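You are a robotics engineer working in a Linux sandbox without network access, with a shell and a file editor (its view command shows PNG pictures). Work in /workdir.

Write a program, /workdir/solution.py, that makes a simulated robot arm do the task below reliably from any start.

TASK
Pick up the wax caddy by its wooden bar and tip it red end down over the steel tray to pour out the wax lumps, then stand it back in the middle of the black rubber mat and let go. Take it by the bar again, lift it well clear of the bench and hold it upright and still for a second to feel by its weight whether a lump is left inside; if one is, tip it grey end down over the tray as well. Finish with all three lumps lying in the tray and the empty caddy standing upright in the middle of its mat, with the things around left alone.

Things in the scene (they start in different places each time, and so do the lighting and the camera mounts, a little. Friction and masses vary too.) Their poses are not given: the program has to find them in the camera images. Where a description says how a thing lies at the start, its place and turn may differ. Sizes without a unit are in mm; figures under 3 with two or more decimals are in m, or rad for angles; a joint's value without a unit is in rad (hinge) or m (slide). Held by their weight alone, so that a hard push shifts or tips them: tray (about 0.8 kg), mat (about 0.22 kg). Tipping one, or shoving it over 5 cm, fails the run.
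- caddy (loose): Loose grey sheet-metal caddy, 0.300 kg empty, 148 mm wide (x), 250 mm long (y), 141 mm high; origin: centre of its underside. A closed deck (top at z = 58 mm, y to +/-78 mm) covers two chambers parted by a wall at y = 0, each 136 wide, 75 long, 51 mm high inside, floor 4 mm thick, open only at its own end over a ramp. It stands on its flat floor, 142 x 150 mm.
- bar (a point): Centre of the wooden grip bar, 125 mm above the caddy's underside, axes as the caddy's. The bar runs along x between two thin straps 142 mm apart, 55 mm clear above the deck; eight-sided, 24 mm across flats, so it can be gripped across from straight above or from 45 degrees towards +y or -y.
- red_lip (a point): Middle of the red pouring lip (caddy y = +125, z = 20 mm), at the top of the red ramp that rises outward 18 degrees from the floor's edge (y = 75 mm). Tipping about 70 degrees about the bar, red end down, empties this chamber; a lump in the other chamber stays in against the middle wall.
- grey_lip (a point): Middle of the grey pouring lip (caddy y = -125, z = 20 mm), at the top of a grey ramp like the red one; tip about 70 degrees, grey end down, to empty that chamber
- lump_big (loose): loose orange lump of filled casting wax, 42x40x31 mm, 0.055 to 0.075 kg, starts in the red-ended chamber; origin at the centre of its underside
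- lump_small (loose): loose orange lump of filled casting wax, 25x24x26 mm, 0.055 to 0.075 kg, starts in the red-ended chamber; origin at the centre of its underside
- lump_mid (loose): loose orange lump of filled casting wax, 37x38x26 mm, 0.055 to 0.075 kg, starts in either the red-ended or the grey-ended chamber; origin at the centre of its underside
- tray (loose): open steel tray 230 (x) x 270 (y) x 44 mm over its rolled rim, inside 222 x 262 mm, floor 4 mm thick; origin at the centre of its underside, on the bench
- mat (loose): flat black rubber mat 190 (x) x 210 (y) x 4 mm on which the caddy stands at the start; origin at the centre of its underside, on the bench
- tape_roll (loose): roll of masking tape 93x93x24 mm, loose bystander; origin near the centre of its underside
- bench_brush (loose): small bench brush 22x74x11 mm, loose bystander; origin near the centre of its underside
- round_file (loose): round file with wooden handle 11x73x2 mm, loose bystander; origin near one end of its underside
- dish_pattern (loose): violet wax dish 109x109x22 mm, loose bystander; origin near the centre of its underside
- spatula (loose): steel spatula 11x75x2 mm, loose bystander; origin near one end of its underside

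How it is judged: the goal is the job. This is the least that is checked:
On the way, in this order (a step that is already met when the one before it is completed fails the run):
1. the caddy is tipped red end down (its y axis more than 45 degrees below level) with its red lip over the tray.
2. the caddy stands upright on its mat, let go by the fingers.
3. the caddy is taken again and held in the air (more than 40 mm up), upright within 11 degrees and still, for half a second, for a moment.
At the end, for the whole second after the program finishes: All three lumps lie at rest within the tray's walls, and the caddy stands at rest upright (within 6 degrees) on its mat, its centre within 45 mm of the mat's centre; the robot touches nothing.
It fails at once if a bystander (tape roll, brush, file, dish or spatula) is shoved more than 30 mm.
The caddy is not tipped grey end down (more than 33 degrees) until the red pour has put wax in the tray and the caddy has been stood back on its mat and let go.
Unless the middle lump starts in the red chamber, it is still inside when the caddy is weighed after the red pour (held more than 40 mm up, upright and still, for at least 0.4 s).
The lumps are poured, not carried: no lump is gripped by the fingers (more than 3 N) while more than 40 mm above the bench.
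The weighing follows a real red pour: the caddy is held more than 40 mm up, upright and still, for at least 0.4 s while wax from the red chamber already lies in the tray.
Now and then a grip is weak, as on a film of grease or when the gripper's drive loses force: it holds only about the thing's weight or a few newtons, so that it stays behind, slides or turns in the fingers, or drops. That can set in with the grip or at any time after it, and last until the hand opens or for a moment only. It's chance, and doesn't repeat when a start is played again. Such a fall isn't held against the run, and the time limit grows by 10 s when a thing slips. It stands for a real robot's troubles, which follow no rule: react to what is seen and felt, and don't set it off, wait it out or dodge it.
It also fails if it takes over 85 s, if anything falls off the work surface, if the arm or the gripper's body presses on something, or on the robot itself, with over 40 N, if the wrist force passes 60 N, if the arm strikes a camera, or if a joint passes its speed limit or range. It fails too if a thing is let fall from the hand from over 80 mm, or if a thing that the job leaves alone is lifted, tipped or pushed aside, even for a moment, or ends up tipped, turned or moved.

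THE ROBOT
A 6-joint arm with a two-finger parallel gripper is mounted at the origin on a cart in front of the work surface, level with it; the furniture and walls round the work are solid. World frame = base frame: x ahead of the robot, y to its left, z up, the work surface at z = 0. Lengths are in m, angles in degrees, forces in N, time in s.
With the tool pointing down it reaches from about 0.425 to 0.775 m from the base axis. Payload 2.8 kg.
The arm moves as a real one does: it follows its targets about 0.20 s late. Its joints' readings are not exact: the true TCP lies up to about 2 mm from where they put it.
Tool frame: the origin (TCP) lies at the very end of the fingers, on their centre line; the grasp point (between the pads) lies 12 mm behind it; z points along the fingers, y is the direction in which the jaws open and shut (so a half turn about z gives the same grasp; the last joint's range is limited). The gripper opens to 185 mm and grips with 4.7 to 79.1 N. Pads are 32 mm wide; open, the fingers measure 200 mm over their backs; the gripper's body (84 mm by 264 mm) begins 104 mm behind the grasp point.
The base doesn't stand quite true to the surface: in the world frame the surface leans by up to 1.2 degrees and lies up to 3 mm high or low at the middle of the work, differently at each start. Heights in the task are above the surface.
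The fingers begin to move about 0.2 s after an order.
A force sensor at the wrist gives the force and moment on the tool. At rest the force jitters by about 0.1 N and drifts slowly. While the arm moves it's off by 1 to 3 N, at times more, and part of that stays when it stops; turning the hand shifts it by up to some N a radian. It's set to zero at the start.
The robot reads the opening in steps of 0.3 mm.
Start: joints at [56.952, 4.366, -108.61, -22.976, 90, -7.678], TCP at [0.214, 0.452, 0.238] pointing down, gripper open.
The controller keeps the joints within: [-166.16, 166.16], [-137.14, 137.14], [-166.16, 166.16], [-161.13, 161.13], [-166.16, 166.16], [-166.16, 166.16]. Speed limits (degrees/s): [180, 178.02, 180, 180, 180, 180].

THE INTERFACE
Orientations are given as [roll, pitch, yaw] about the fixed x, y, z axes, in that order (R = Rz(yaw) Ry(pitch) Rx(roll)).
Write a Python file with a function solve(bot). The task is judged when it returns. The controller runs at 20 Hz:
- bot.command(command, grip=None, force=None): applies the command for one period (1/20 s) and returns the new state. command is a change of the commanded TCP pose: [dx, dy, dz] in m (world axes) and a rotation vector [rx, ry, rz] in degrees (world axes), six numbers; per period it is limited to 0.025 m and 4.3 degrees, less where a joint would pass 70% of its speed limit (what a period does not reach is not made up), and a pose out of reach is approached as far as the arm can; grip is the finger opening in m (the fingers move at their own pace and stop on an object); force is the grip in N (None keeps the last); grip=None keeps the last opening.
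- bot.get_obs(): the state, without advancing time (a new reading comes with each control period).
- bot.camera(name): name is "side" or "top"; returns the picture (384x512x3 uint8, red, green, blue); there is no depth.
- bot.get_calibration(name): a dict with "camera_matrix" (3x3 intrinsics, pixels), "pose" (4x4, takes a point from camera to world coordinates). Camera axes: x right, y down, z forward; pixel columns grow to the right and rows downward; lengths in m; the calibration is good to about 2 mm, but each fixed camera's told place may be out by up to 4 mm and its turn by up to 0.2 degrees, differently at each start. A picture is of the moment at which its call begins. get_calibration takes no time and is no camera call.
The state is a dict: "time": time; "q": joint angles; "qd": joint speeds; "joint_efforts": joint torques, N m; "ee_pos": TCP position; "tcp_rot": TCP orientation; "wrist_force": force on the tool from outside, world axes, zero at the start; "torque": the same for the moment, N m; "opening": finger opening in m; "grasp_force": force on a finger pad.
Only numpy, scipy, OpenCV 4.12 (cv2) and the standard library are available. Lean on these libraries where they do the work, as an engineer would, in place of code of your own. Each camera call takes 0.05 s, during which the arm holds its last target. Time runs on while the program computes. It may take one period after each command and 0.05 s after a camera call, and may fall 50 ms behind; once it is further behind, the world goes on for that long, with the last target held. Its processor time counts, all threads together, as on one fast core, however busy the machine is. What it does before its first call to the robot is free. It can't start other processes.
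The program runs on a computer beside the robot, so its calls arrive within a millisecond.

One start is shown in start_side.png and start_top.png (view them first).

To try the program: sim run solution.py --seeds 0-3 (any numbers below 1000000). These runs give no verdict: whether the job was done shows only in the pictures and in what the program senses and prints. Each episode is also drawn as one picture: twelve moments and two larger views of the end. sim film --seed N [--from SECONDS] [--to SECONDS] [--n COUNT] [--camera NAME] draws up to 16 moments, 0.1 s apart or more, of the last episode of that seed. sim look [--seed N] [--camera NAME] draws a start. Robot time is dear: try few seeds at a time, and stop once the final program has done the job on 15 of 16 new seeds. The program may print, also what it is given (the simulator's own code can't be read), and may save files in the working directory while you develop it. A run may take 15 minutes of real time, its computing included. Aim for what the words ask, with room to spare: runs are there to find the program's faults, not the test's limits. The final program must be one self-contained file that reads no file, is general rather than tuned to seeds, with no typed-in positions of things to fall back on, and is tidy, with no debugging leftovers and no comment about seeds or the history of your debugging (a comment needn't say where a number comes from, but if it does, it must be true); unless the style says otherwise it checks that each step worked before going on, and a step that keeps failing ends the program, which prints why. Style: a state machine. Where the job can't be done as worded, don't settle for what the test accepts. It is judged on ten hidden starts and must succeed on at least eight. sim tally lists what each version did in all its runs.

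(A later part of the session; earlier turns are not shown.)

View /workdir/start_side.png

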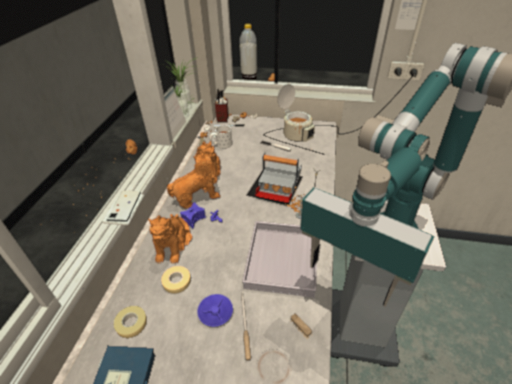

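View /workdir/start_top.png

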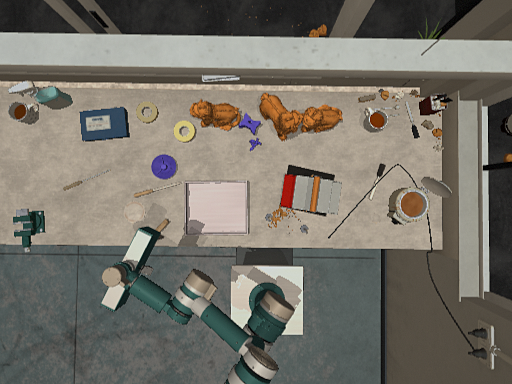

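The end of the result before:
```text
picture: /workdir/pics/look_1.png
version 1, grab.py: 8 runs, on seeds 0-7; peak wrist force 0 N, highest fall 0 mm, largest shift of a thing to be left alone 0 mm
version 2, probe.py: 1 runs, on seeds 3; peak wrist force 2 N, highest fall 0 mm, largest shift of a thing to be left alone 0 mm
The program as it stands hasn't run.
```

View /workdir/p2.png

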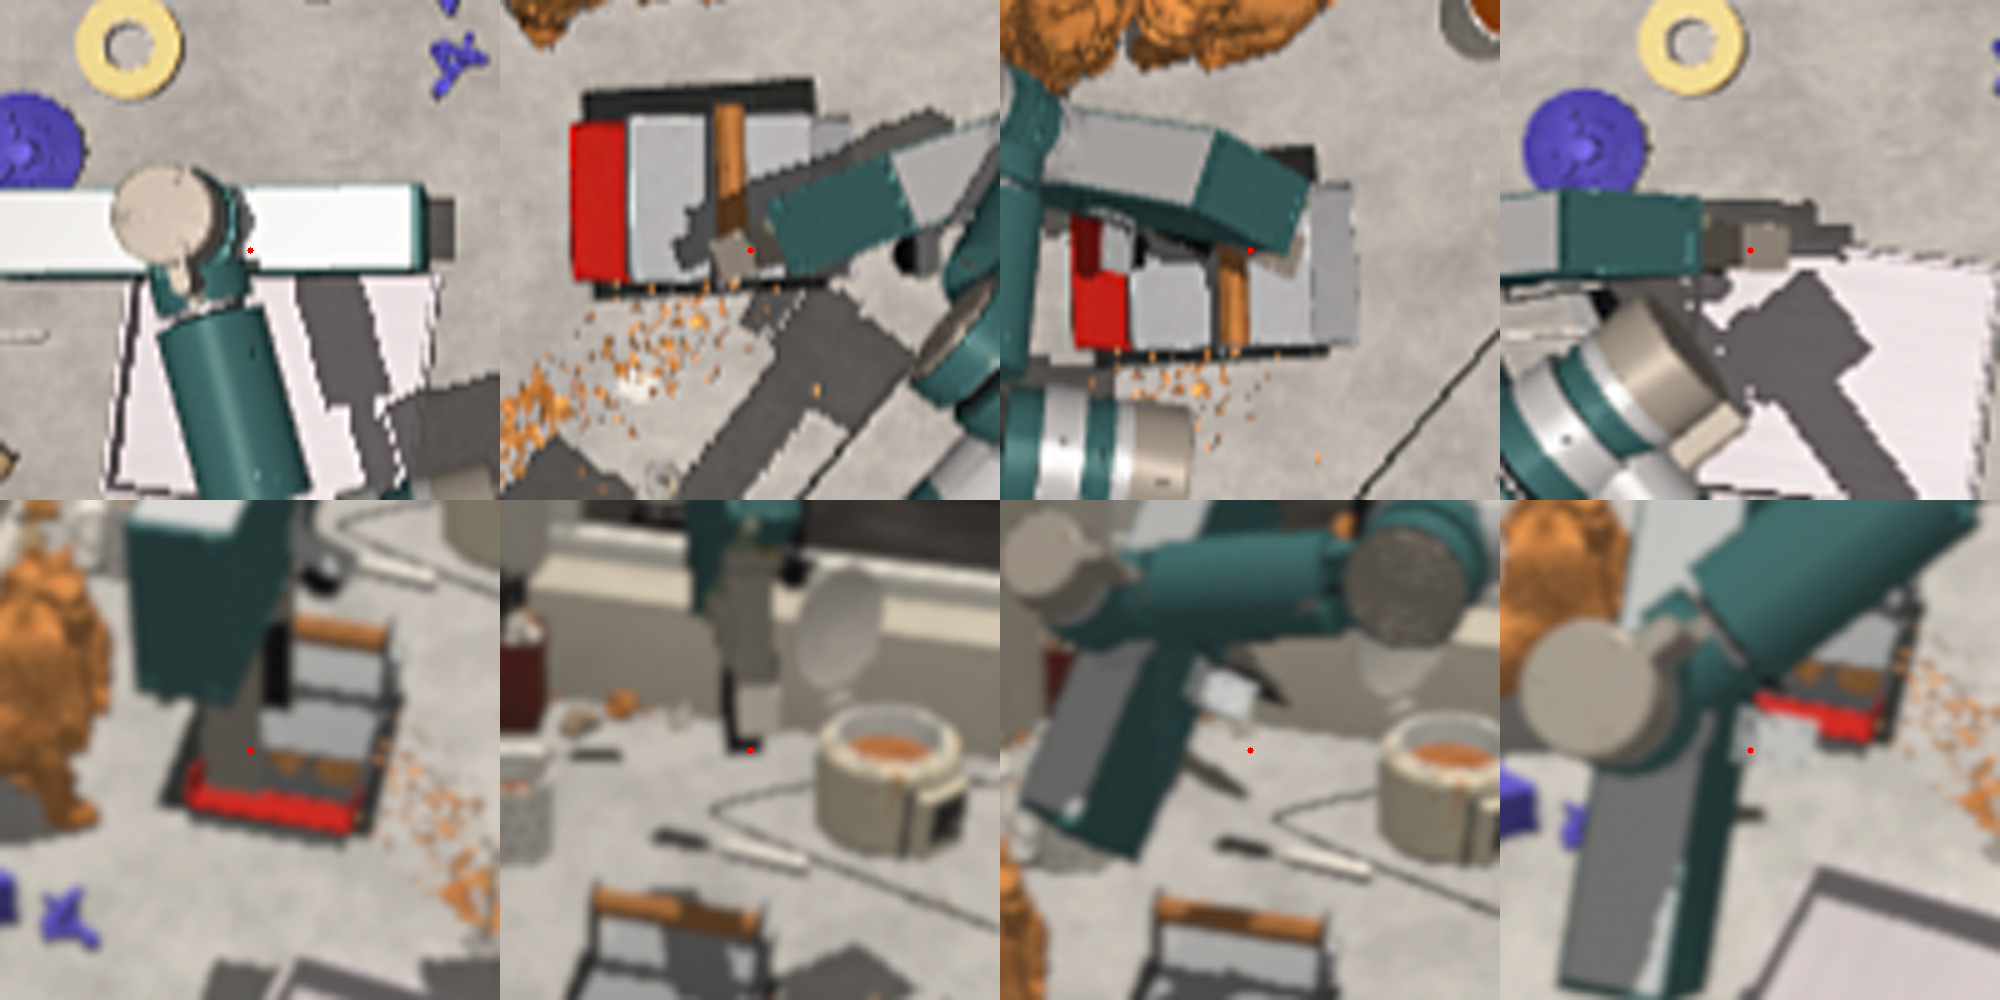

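```bash
cd /workdir; python3 - <<'E'
import pickle,numpy as np,cv2,glob
rows=[]
for f in sorted(glob.glob('data/s*.pkl')):
    d=pickle.load(open(f,'rb'));r=[]
    for n in ('top','side'):
        im=d[n];h=cv2.cvtColor(im,cv2.COLOR_RGB2HSV).astype(int)
        red=((h[...,0]<5)|(h[...,0]>172))&(h[...,1]>150)&(h[...,2]>60)
        k,l,s,c=cv2.connectedComponentsWithStats(red.astype('u1'));i=1+s[1:,4].argmax()
        print(f,n,sorted(s[1:,4])[::-1][:4],np.median(h[l==i],0))
        cc=c[i]+((22,0) if n=='top' else (0,-15))
        r.append(cv2.resize(cv2.getRectSubPix(im,(90,90),tuple(np.round(cc)+.5)),None,fx=5,fy=5,interpolation=cv2.INTER_NEAREST))
        if f[-5] in '05':
            x,y=np.round(c[i]).astype(int)
            print((h[y,x:x+40] if n=='top' else h[y-42:y,x]).T)
    rows.append(np.hstack(r))
cv2.imwrite('p2.png',np.vstack([np.hstack(rows[i:i+2]) for i in range(0,8,2)])[...,::-1])
E
```

View /workdir/p2.png

```text
data/s00.pkl top [np.int32(299), np.int32(61), np.int32(2), np.int32(2)] [  2. 235. 196.]
[[  2   3   2   2   2   1   3  81  63  51  50  49  49  53  48  51  45  47
   50  45  45  51  66  39  13  14  14  13   9 104   0  23  20  17  20  18
   19  19  18  18]
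 [238 237 234 233 250 236  97  32  15  14  13  12  16  13  15  10  12  13
   13  12  12  10  14  14  86 194 185 152  70  44   0  32  32  34  32  34
   32  35  31  34]
 [194 194 196 197 198 198 165 207 182 178 176 176 179 179 175 175 175 177
  177 177 175 178 182 178 186 202 214 179 128  76   0  32 145 188 181 179
  173 176 179 171]]
data/s00.pkl side [np.int32(369), np.int32(83), np.int32(8), np.int32(1)] [  1. 214. 199.]
[[ 19  20  20  20  20  21  18  19  19  20  22  21  21  19  19  25  45  73
   78  76  75  76  80  79  79  78  75  73  76  76  78  78  65   6   2   1
    1   1   2   1   1   1]
 [ 20  19  19  19  19  18  19  18  18  19  19  20  16  18  18  14   8  12
   14  15  14  15  16  15  15  15  14  15  16  15  17  18   9  35  98 162
  205 217 215 215 213 213]
 [200 197 197 198 199 197 198 196 198 199 202 204 201 198 199 200 199 191
  188 187 186 187 188 188 183 167 145 151 173 184 185 184 180 180 188 197
  202 203 203 202 202 200]]
data/s01.pkl top [np.int32(355)] [  2. 231. 183.]
data/s01.pkl side [np.int32(150), np.int32(67), np.int32(8), np.int32(1)] [  2.  207.5 187. ]
data/s02.pkl top [np.int32(312), np.int32(65), np.int32(8), np.int32(5)] [  2. 226. 178.]
data/s02.pkl side [np.int32(414), np.int32(67), np.int32(10), np.int32(7)] [  1. 209. 185.]
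data/s03.pkl top [np.int32(352)] [  1. 225. 191.]
data/s03.pkl side [np.int32(213), np.int32(60), np.int32(7), np.int32(3)] [  1. 209. 189.]
data/s04.pkl top [np.int32(288)] [  2. 237. 231.]
data/s04.pkl side [np.int32(489)] [  2. 192. 226.]
data/s05.pkl top [np.int32(292)] [  2.  237.5 198. ]
[[  2   2   3   2   2   2   1  10  75  13   6   8   9   5   8   5   5   3
    8   8   8   3   0   0 105  95 110 160   5   7   8  11   0   0   4   0
   16  14  17  18]
 [231 236 238 237 241 250 215  19   6  11  15  17  16  17  18  17  17  15
   19  18  17  13   8   7  18 102  38  26  38  32  32  58  35  41  62  10
   41  43  41  43]
 [202 202 199 198 197 195 160 158 168 164 168 166 164 165 168 167 167 167
  165 167 169 173 163  38  84  15  20  30  40  72  32  35  36  31  29  25
   81 147 162 159]]
data/s05.pkl side [np.int32(522), np.int32(59), np.int32(4), np.int32(1)] [  2. 218. 221.]
[[  5   7  13   5  10   5   5   4   4   7  10   9   8   8   8   7   5   7
    5   9   7   7   8   9   9   9   9  11  11   9  10 173   6   8   0   0
    0   1   2   2   2   2]
 [ 16  15  14  15  16  15  14  16  15  15  17  17  16  16  16  18  18  18
   16  18  18  18  16  18  18  17  20  35  58  36  17  11  14  11  13  48
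  136 207 221 220 221 217]
 [173 155 126 101  93  99 106 109 118 150 180 190 189 187 187 188 189 189
  188 187 188 189 188 188 189 191 181 146 109  92  92  93  93  95 100 107
  129 174 213 224 222 222]]
data/s06.pkl top [np.int32(268)] [  1. 189. 176.]
data/s06.pkl side [np.int32(474), np.int32(101)] [  1. 215. 180.]
data/s07.pkl top [np.int32(362)] [  2. 236. 199.]
data/s07.pkl side [np.int32(215)] [  1. 190. 235.]
```

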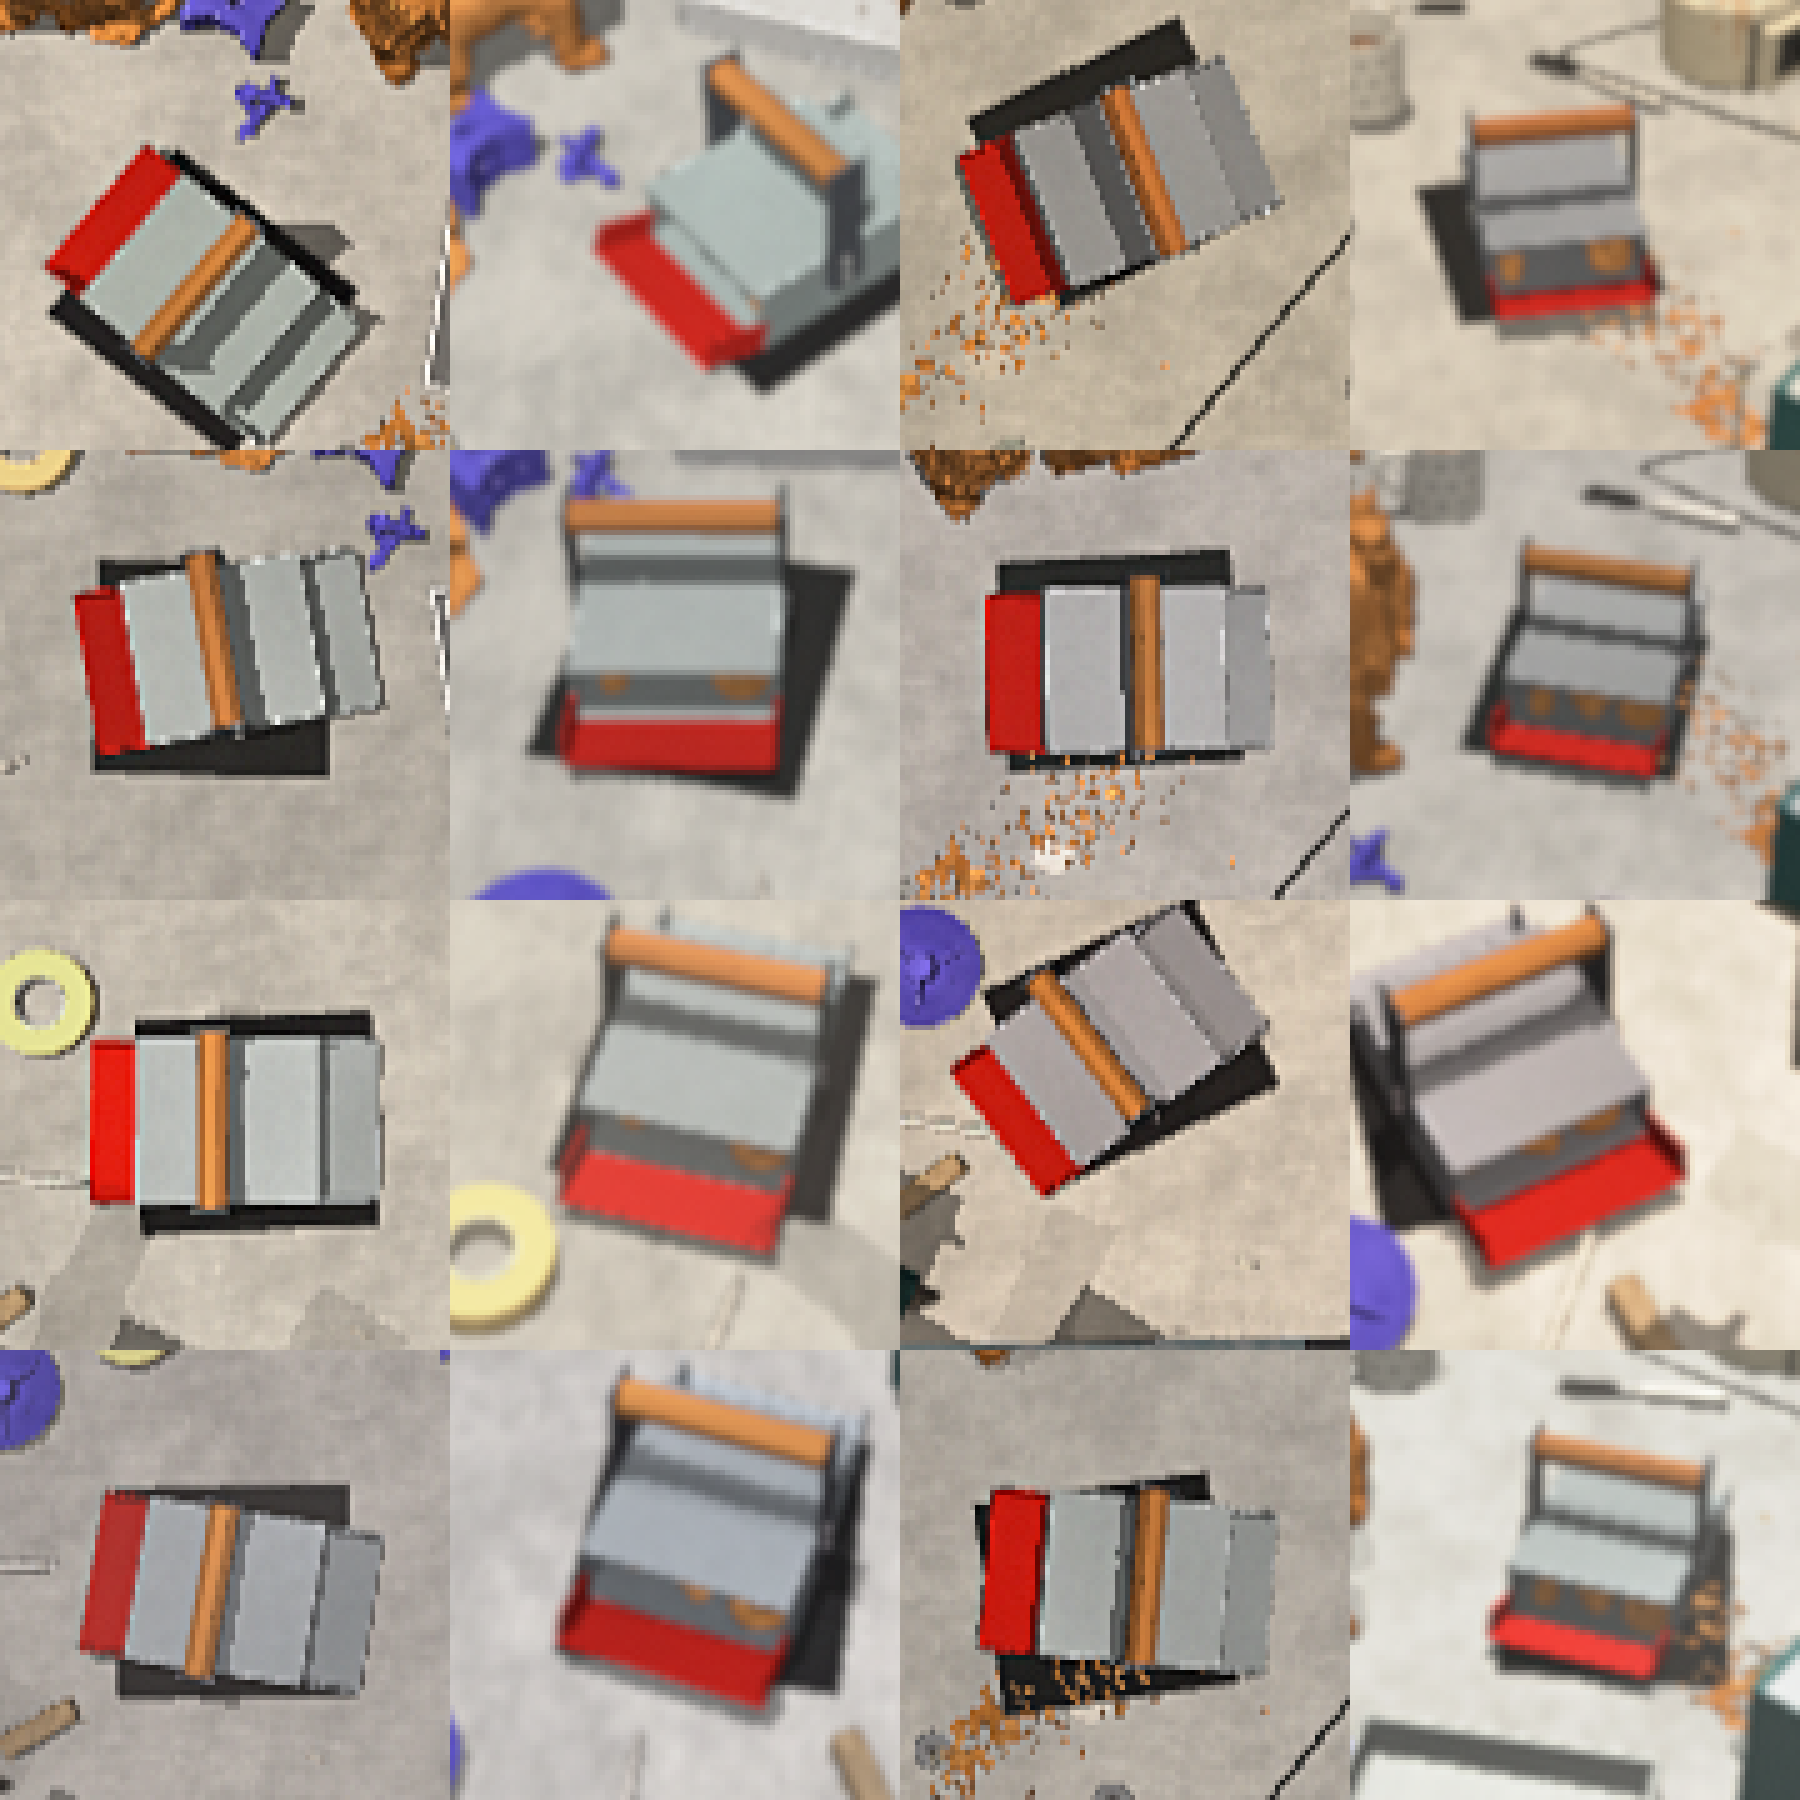

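```bash
cd /workdir; python3 -c "import scipy;print(scipy.__version__)"; cat > part1.py <<'E'
"""Pour the wax lumps out of the caddy into the tray and stand the caddy back on its mat.

A state machine (class Job) drives an arm (class Arm) from what the two cameras show.
Lengths are in m, angles in degrees, unless a name or comment says otherwise.
"""
from collections import namedtuple

import cv2
import numpy as np
from scipy.ndimage import convolve1d
from scipy.optimize import differential_evolution
from scipy.spatial.transform import Rotation, Slerp

cv2.setNumThreads(1)

# The things, from the task's description.
BAR_HEIGHT = 0.125
BAR_WIDTH = 0.024
CADDY_WEIGHT = 0.300 * 9.81
LIGHTEST_LUMP = 0.055 * 9.81
MAT_SIZE = np.array([0.190, 0.210])
MAT_TOP = 0.004
TRAY_SIZE = np.array([0.230, 0.270])
TRAY_RIM = 0.044
STANDING_BAR_Z = MAT_TOP + BAR_HEIGHT
RED, GREY = 1, -1           # the caddy's ends, as the sign of its y axis
END_NAME = {RED: "red", GREY: "grey"}
UP = np.array([0.0, 0.0, 1.0])

Pose = namedtuple("Pose", "pos rot")    # a caddy's pose is that of the centre of its bar
Spot = namedtuple("Spot", "xy yaw")     # where a flat thing lies on the bench


class Failure(Exception):
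    """The job cannot go on; the message says why."""


def turn(axes, angles):
    return Rotation.from_euler(axes, angles, degrees=True)


def wrap(angle, period=360.0):
    return (angle + period / 2) % period - period / 2


def heading(rot):
    x_axis = rot.as_matrix()[:, 0]
    return np.degrees(np.arctan2(x_axis[1], x_axis[0]))


def tilt(rot):
    return np.degrees(np.arccos(np.clip(rot.as_matrix()[2, 2], -1, 1)))


def lattice(*axes):
    return np.stack(np.meshgrid(*axes, indexing="ij"), -1).reshape(-1, len(axes))


def ramp(values, low, high):
    return np.clip((values - low) / (high - low), 0, 1)


def maximise(score, centre, span, population, generations):
    """Best parameters within centre +/- span; score takes one candidate per row."""
    centre, span = np.asarray(centre, float), np.asarray(span, float)
    start = centre + span * np.random.default_rng(0).uniform(-1, 1, (population, len(centre)))
    start[0] = centre
    best = differential_evolution(
        lambda x: -score(x.T), np.c_[centre - span, centre + span], init=start, seed=0,
        maxiter=generations, mutation=(0.3, 0.8), recombination=0.9, tol=0, polish=False,
        vectorized=True, updating="deferred")
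    return best.x, -best.fun


# ---------------------------------------------------------------------------- seeing

# The part of the bench that the arm can work on, as a grid for overhead maps.
CELL = 0.004
MAP_X = np.arange(0.24, 0.88, CELL)
MAP_Y = np.arange(-0.66, 0.66, CELL)
MAP_XY = lattice(MAP_X, MAP_Y).reshape(len(MAP_X), len(MAP_Y), 2)


def rectangle_mask(spot, size):
    local = (MAP_XY - spot.xy) @ turn("z", spot.yaw).as_matrix()[:2, :2]
    return np.all(np.abs(local) < np.asarray(size) / 2, axis=-1)


class View:
    """One camera picture with its calibration and its colour maps (values 0 to 1)."""

    def __init__(self, picture, calibration):
        self.intrinsics = np.asarray(calibration["camera_matrix"])
        self.axes = np.asarray(calibration["pose"])[:3, :3]
        self.eye = np.asarray(calibration["pose"])[:3, 3]
        hue, saturation, self.value = cv2.split(
            cv2.cvtColor(picture.astype(np.float32) / 255, cv2.COLOR_RGB2HSV))
        hue = wrap(hue)
        self.colourful = ramp(saturation, 0.25, 0.55) * ramp(self.value, 0.15, 0.25)
        self.red = self.colourful * ramp(np.abs(hue), 16, 11)
        self.orange = self.colourful * ramp(hue, 14, 19) * ramp(hue, 44, 38)

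    def project(self, points):
        pixels = (points - self.eye) @ (self.axes @ self.intrinsics.T)
        return (pixels[..., :2] / pixels[..., 2:]).astype(np.float32)

    def sample(self, image, points):
        """The image's values at a two-dimensional array of world points."""
        return cv2.remap(image, self.project(points), None, cv2.INTER_LINEAR,
                         borderMode=cv2.BORDER_REPLICATE)

    def overhead(self, image, height):
        """The image redrawn on the bench grid, true for whatever lies at this height."""
        return self.sample(image, np.dstack([MAP_XY, np.full(MAP_XY.shape[:2], height)]))

    def caddy_mask(self, caddy):
        """The pixels that the caddy covers."""
        mask = np.zeros_like(self.value)
        for box in (lattice([-0.076, 0.076], [-0.128, 0.128], [-0.110, -0.085]),
                    lattice([-0.076, 0.076], [-0.081, 0.081], [-0.125, -0.064]),
                    lattice([-0.079, 0.079], [-0.020, 0.020], [-0.125, 0.018])):
            outline = cv2.convexHull(self.project(caddy.pos + caddy.rot.apply(box)))
            cv2.fillConvexPoly(mask, np.round(outline).astype(np.int32), 1.0)
        return mask


def ramp_points(xs, ys):
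    """Points in the plane of the red ramp, relative to the bar."""
    xy = lattice(xs, ys)
    return np.c_[xy, 0.004 + (xy[:, 1] - 0.075) * np.tan(np.radians(18)) - BAR_HEIGHT]


ON_RAMP = ramp_points(np.linspace(-0.064, 0.064, 7), [0.098, 0.109, 0.120])
OFF_RAMP = np.vstack([ramp_points(np.linspace(-0.06, 0.06, 7), [0.131, 0.050]),
                      ramp_points([-0.084, 0.084], [0.10, 0.12])])
ON_BAR = lattice(np.linspace(-0.066, 0.066, 9), [-0.008, 0.0, 0.008])       # along, across
OFF_BAR = np.vstack([lattice(np.linspace(-0.06, 0.06, 7), [-0.017, 0.017]),
                     lattice([-0.077, 0.077], [-0.006, 0.0, 0.006])])


def caddy_match(view, bars, rots):
    """How well the bar and the red ramp of each candidate pose match the picture (up to 1)."""
    along = rots[:, :, 0]
    across = np.cross(along, bars - view.eye)
    across /= np.linalg.norm(across, axis=1, keepdims=True)
    bar_axes = np.stack([along, across], axis=1)

    def orange(points):
        return view.sample(view.orange, bars[:, None] + points @ bar_axes).mean(axis=1)

    def red(points):
        return view.sample(view.red, bars[:, None] + points @ rots.transpose(0, 2, 1)).mean(axis=1)

    return 0.6 * (orange(ON_BAR) - orange(OFF_BAR)) + 0.4 * (red(ON_RAMP) - red(OFF_RAMP))


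def find_caddy(top, side):
    """The caddy's pose, standing or lying askew, and the quality of the match."""

    def score(x):
        """Columns: bar x, y, z; turns about x, y, z; half the cameras' disagreement in x, y."""
        rots = turn("xyz", x[:, 3:6]).as_matrix()
        shift = np.c_[x[:, 6:], np.zeros(len(x))]
        match = caddy_match(top, x[:, :3] + shift, rots) + caddy_match(side, x[:, :3] - shift, rots)
        return match / 2 - 0.01 * np.sum((shift / 0.004) ** 2, axis=1)

    def upright(x):
        return np.c_[x[:, :3], np.zeros((len(x), 2)), x[:, 3:]]

    red = top.overhead(top.red, 0.02) > 0.5
    count, _, stats, centres = cv2.connectedComponentsWithStats(red.astype(np.uint8))
    if count < 2:
        return None, 0.0
    column, row = centres[1 + np.argmax(stats[1:, cv2.CC_STAT_AREA])]
    ramp_xy = np.array([MAP_X[0] + row * CELL, MAP_Y[0] + column * CELL])

    # Swing the caddy about its red ramp for a first guess.
    tries = lattice([-45, -30, -15, 0, 15], np.arange(-180, 180, 6), [0.015, 0.035, 0.06])
    angles = np.c_[tries[:, 0], np.zeros(len(tries)), tries[:, 1]]
    rots = turn("xyz", angles)
    bars = np.c_[np.tile(ramp_xy, (len(tries), 1)), tries[:, 2]] - rots.apply(ON_RAMP.mean(axis=0))
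    matches = sum(caddy_match(view, bars, rots.as_matrix()) for view in (top, side))
    guess = np.r_[bars[np.argmax(matches)], angles[np.argmax(matches)], 0, 0]
    x, quality = maximise(score, guess, [0.025, 0.025, 0.035, 18, 25, 12, 0.006, 0.006], 60, 45)

    if tilt(turn("xyz", x[3:6])) < 12 and abs(x[2] - STANDING_BAR_Z) < 0.02:
        flat, flat_quality = maximise(
            lambda u: score(upright(u)) - 0.01 * ((u[:, 2] - STANDING_BAR_Z) / 0.004) ** 2,
            [x[0], x[1], STANDING_BAR_Z, x[5], 0, 0], [0.012, 0.012, 0.01, 5, 0.007, 0.007], 40, 30)
        if flat_quality > quality - 0.08:
            x, quality = upright(flat[None])[0], flat_quality
    return Pose(x[:3], turn("xyz", x[3:6])), quality


def find_mat(top, caddy):
    """Fit the mat to the black that shows round the caddy; returns its spot and the black area."""
    brightness = top.overhead(top.value, MAT_TOP)
    near = np.linalg.norm(MAP_XY - caddy.pos[:2], axis=-1) < 0.25
    bench = np.median(brightness[near])
    evidence = 2 * ramp(top.value, 0.48 * bench, 0.32 * bench) - 1
    evidence = evidence * (1 - top.caddy_mask(caddy)) * (1 - top.colourful)
    evidence = cv2.GaussianBlur(evidence.astype(np.float32), (0, 0), 0.7)
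    points = lattice(np.linspace(-0.49, 0.49, 36), np.linspace(-0.49, 0.49, 40)) * MAT_SIZE

    def score(x):
        xy = x[:, None, :2] + points @ turn("z", x[:, 2:]).as_matrix()[:, :2, :2].transpose(0, 2, 1)
        return top.sample(evidence, np.dstack([xy, np.full(xy.shape[:2], MAT_TOP)])).mean(axis=1)

    x, share = max((maximise(score, [*caddy.pos[:2], heading(caddy.rot) + quarter],
                             [0.05, 0.05, 45], 30, 25) for quarter in (0, 90)), key=lambda r: r[1])
    return Spot(x[:2], wrap(x[2], 180)), share


def find_tray(views, caddy):
    """Find the rectangle whose four sides all lie on edges at the rim's height, in both views."""
    free = ~rectangle_mask(Spot(caddy.pos[:2], heading(caddy.rot)), [0.17, 0.25])
    slopes = []
    for view in views:
        plain = free * (cv2.dilate(view.overhead(view.colourful, TRAY_RIM), np.ones((3, 3))) < 0.5)
        shade = np.log(view.overhead(view.value, TRAY_RIM) + 0.05)
        slopes.append([(cv2.Scharr(shade, -1, *order) * plain / 16).astype(np.float32)
                       for order in ((0, 1), (1, 0))])

    def best_at(yaw):
        axes = turn("z", yaw).as_matrix()[:2, :2].T
        weakest, total = np.inf, 0
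        for (normal, along), depth, length in zip((axes, axes[::-1]), TRAY_SIZE, TRAY_SIZE[::-1]):
            edges = sum(ramp(np.abs(dx * normal[0] + dy * normal[1])
                             - np.abs(dx * along[0] + dy * along[1]), 0.02, 0.25)
                        for dx, dy in slopes).astype(np.float32) / len(slopes)
            for sign in (-1, 1):
                line = sign * normal * (depth / 2 - 0.002) + np.outer(
                    np.linspace(-0.45, 0.45, 60) * length, along)
                kernel = np.zeros((101, 101), np.float32)
                np.add.at(kernel, tuple(np.round(50 + line / CELL).astype(int).T), 1 / len(line))
                support = cv2.filter2D(edges, -1, kernel, borderType=cv2.BORDER_CONSTANT)
                weakest, total = np.minimum(weakest, support), total + support
        fit = cv2.GaussianBlur(weakest / 2 + total / 8, (0, 0), 1.0)
        cell = np.unravel_index(np.argmax(fit), fit.shape)
        return Spot(MAP_XY[cell], yaw), fit[cell]

    rough, _ = max(map(best_at, np.arange(-90, 90, 6)), key=lambda r: r[1])
    return max(map(best_at, rough.yaw + np.arange(-4, 5, 2)), key=lambda r: r[1])
E
cat > tp.py <<'E'
import pickle,glob,time,sys
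from part1 import *
np.set_printoptions(precision=4,suppress=True)
def draw(d,V,c,m,t):
    out=[]
    for n,v in zip(('top','side'),V):
        S=4;im=cv2.resize(d[n],None,fx=S,fy=S,interpolation=cv2.INTER_CUBIC)
        def poly(P,col): cv2.polylines(im,[((v.project(np.array(P))+.5)*S-.5).astype('i4')],True,col,1,cv2.LINE_AA)
        sq=np.array([[1,1],[1,-1],[-1,-1],[-1,1]])/2
        poly(c.pos+c.rot.apply(np.c_[sq*[.142,.024],np.zeros(4)]),(0,255,0))
        poly(c.pos+c.rot.apply(np.c_[sq*[.142,.156],np.full(4,-.067)]),(0,255,0))
        poly(c.pos+c.rot.apply(ramp_points([-.07,.07],[.075,.125])[[0,1,3,2]]),(0,255,255))
        for s,sz,z in((m,MAT_SIZE,.004),(t,TRAY_SIZE,.044)):
            if s is not None: poly(np.r_[s.xy,z]+turn('z',s.yaw).apply(np.c_[sq*sz,np.zeros(4)]),(255,0,255))
        u=(v.project(np.array([.53,0,.03]))*S).astype(int)
        out.append(im[u[1]-220:u[1]+220,u[0]-460:u[0]+460] if n=='top' else cv2.rotate(im[u[1]-380:u[1]+540,u[0]-220:u[0]+220],cv2.ROTATE_90_CLOCKWISE))
    return np.hstack(out)
if __name__=='__main__':
  rows=[]
  for f in sorted(glob.glob('data/s*.pkl')):
    d=pickle.load(open(f,'rb'));t0=time.process_time()
    V=[View(d[n],d[n+'_cal']) for n in('top','side')];t1=time.process_time()
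    c,q=find_caddy(*V);t2=time.process_time();m,qm=find_mat(V[0],c);t3=time.process_time();t,qt=find_tray(V,c);t4=time.process_time()
    print(f,c.pos,c.rot.as_euler('xyz',degrees=True),round(q,2),m.xy,round(m.yaw),round(qm,2),t.xy,t.yaw,round(qt,2),np.diff([t0,t1,t2,t3,t4]))
    rows.append(draw(d,V,c,m,t))
  cv2.imwrite('p.png',np.vstack(rows[:4])[...,::-1]);cv2.imwrite('p2.png',np.vstack(rows[4:8])[...,::-1])
E
OMP_NUM_THREADS=1 OPENBLAS_NUM_THREADS=1 python3 tp.py
```

View /workdir/p.png

View /workdir/p2.png

```text
1.16.1
data/s00.pkl [0.5244 0.1197 0.1287] [  0.       0.     -41.2933] 0.96 [0.5158 0.122 ] -39 0.09 [ 0.512 -0.228] -12 0.35 [0.0191 0.1409 0.1252 0.595 ]
data/s01.pkl [ 0.5546 -0.2556  0.1325] [ 0.      0.     20.5338] 0.89 [ 0.5672 -0.2555] 24 0.1 [0.568 0.344] 0 0.65 [0.0156 0.1742 0.1946 0.8227]
data/s02.pkl [0.5836 0.208  0.1298] [ 0.      0.     10.3881] 0.9 [0.5735 0.2212] -1 0.11 [ 0.536 -0.108] 8 0.25 [0.0154 0.1698 0.1863 0.8393]
data/s03.pkl [ 0.5624 -0.2143  0.1288] [ 0.      0.     -1.1999] 0.85 [ 0.5739 -0.2082] 3 0.04 [0.404 0.228] -4 0.38 [0.0132 0.1758 0.1653 0.5969]
data/s04.pkl [0.486  0.293  0.1303] [ 0.      0.     -1.5045] 0.94 [0.482  0.2768] 0 0.07 [ 0.532 -0.212] -8 0.54 [0.0095 0.0837 0.109  0.5568]
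data/s05.pkl [0.4882 0.2998 0.1312] [ 0.     0.    35.925] 0.96 [0.4993 0.2898] 24 0.06 [ 0.476 -0.3  ] -10 0.52 [0.0095 0.0853 0.1093 0.6249]
data/s06.pkl [0.4475 0.2631 0.1308] [ 0.      0.     -6.6185] 0.96 [0.4468 0.2615] 2 0.03 [ 0.524 -0.304] 8 0.47 [0.0143 0.1317 0.1579 0.5531]
data/s07.pkl [ 0.5107 -0.1755  0.1287] [ 0.      0.     -6.8485] 0.81 [ 0.503  -0.1601] 7 0.08 [0.532 0.2  ] 0 0.5 [0.0098 0.0876 0.1191 0.5562]
```

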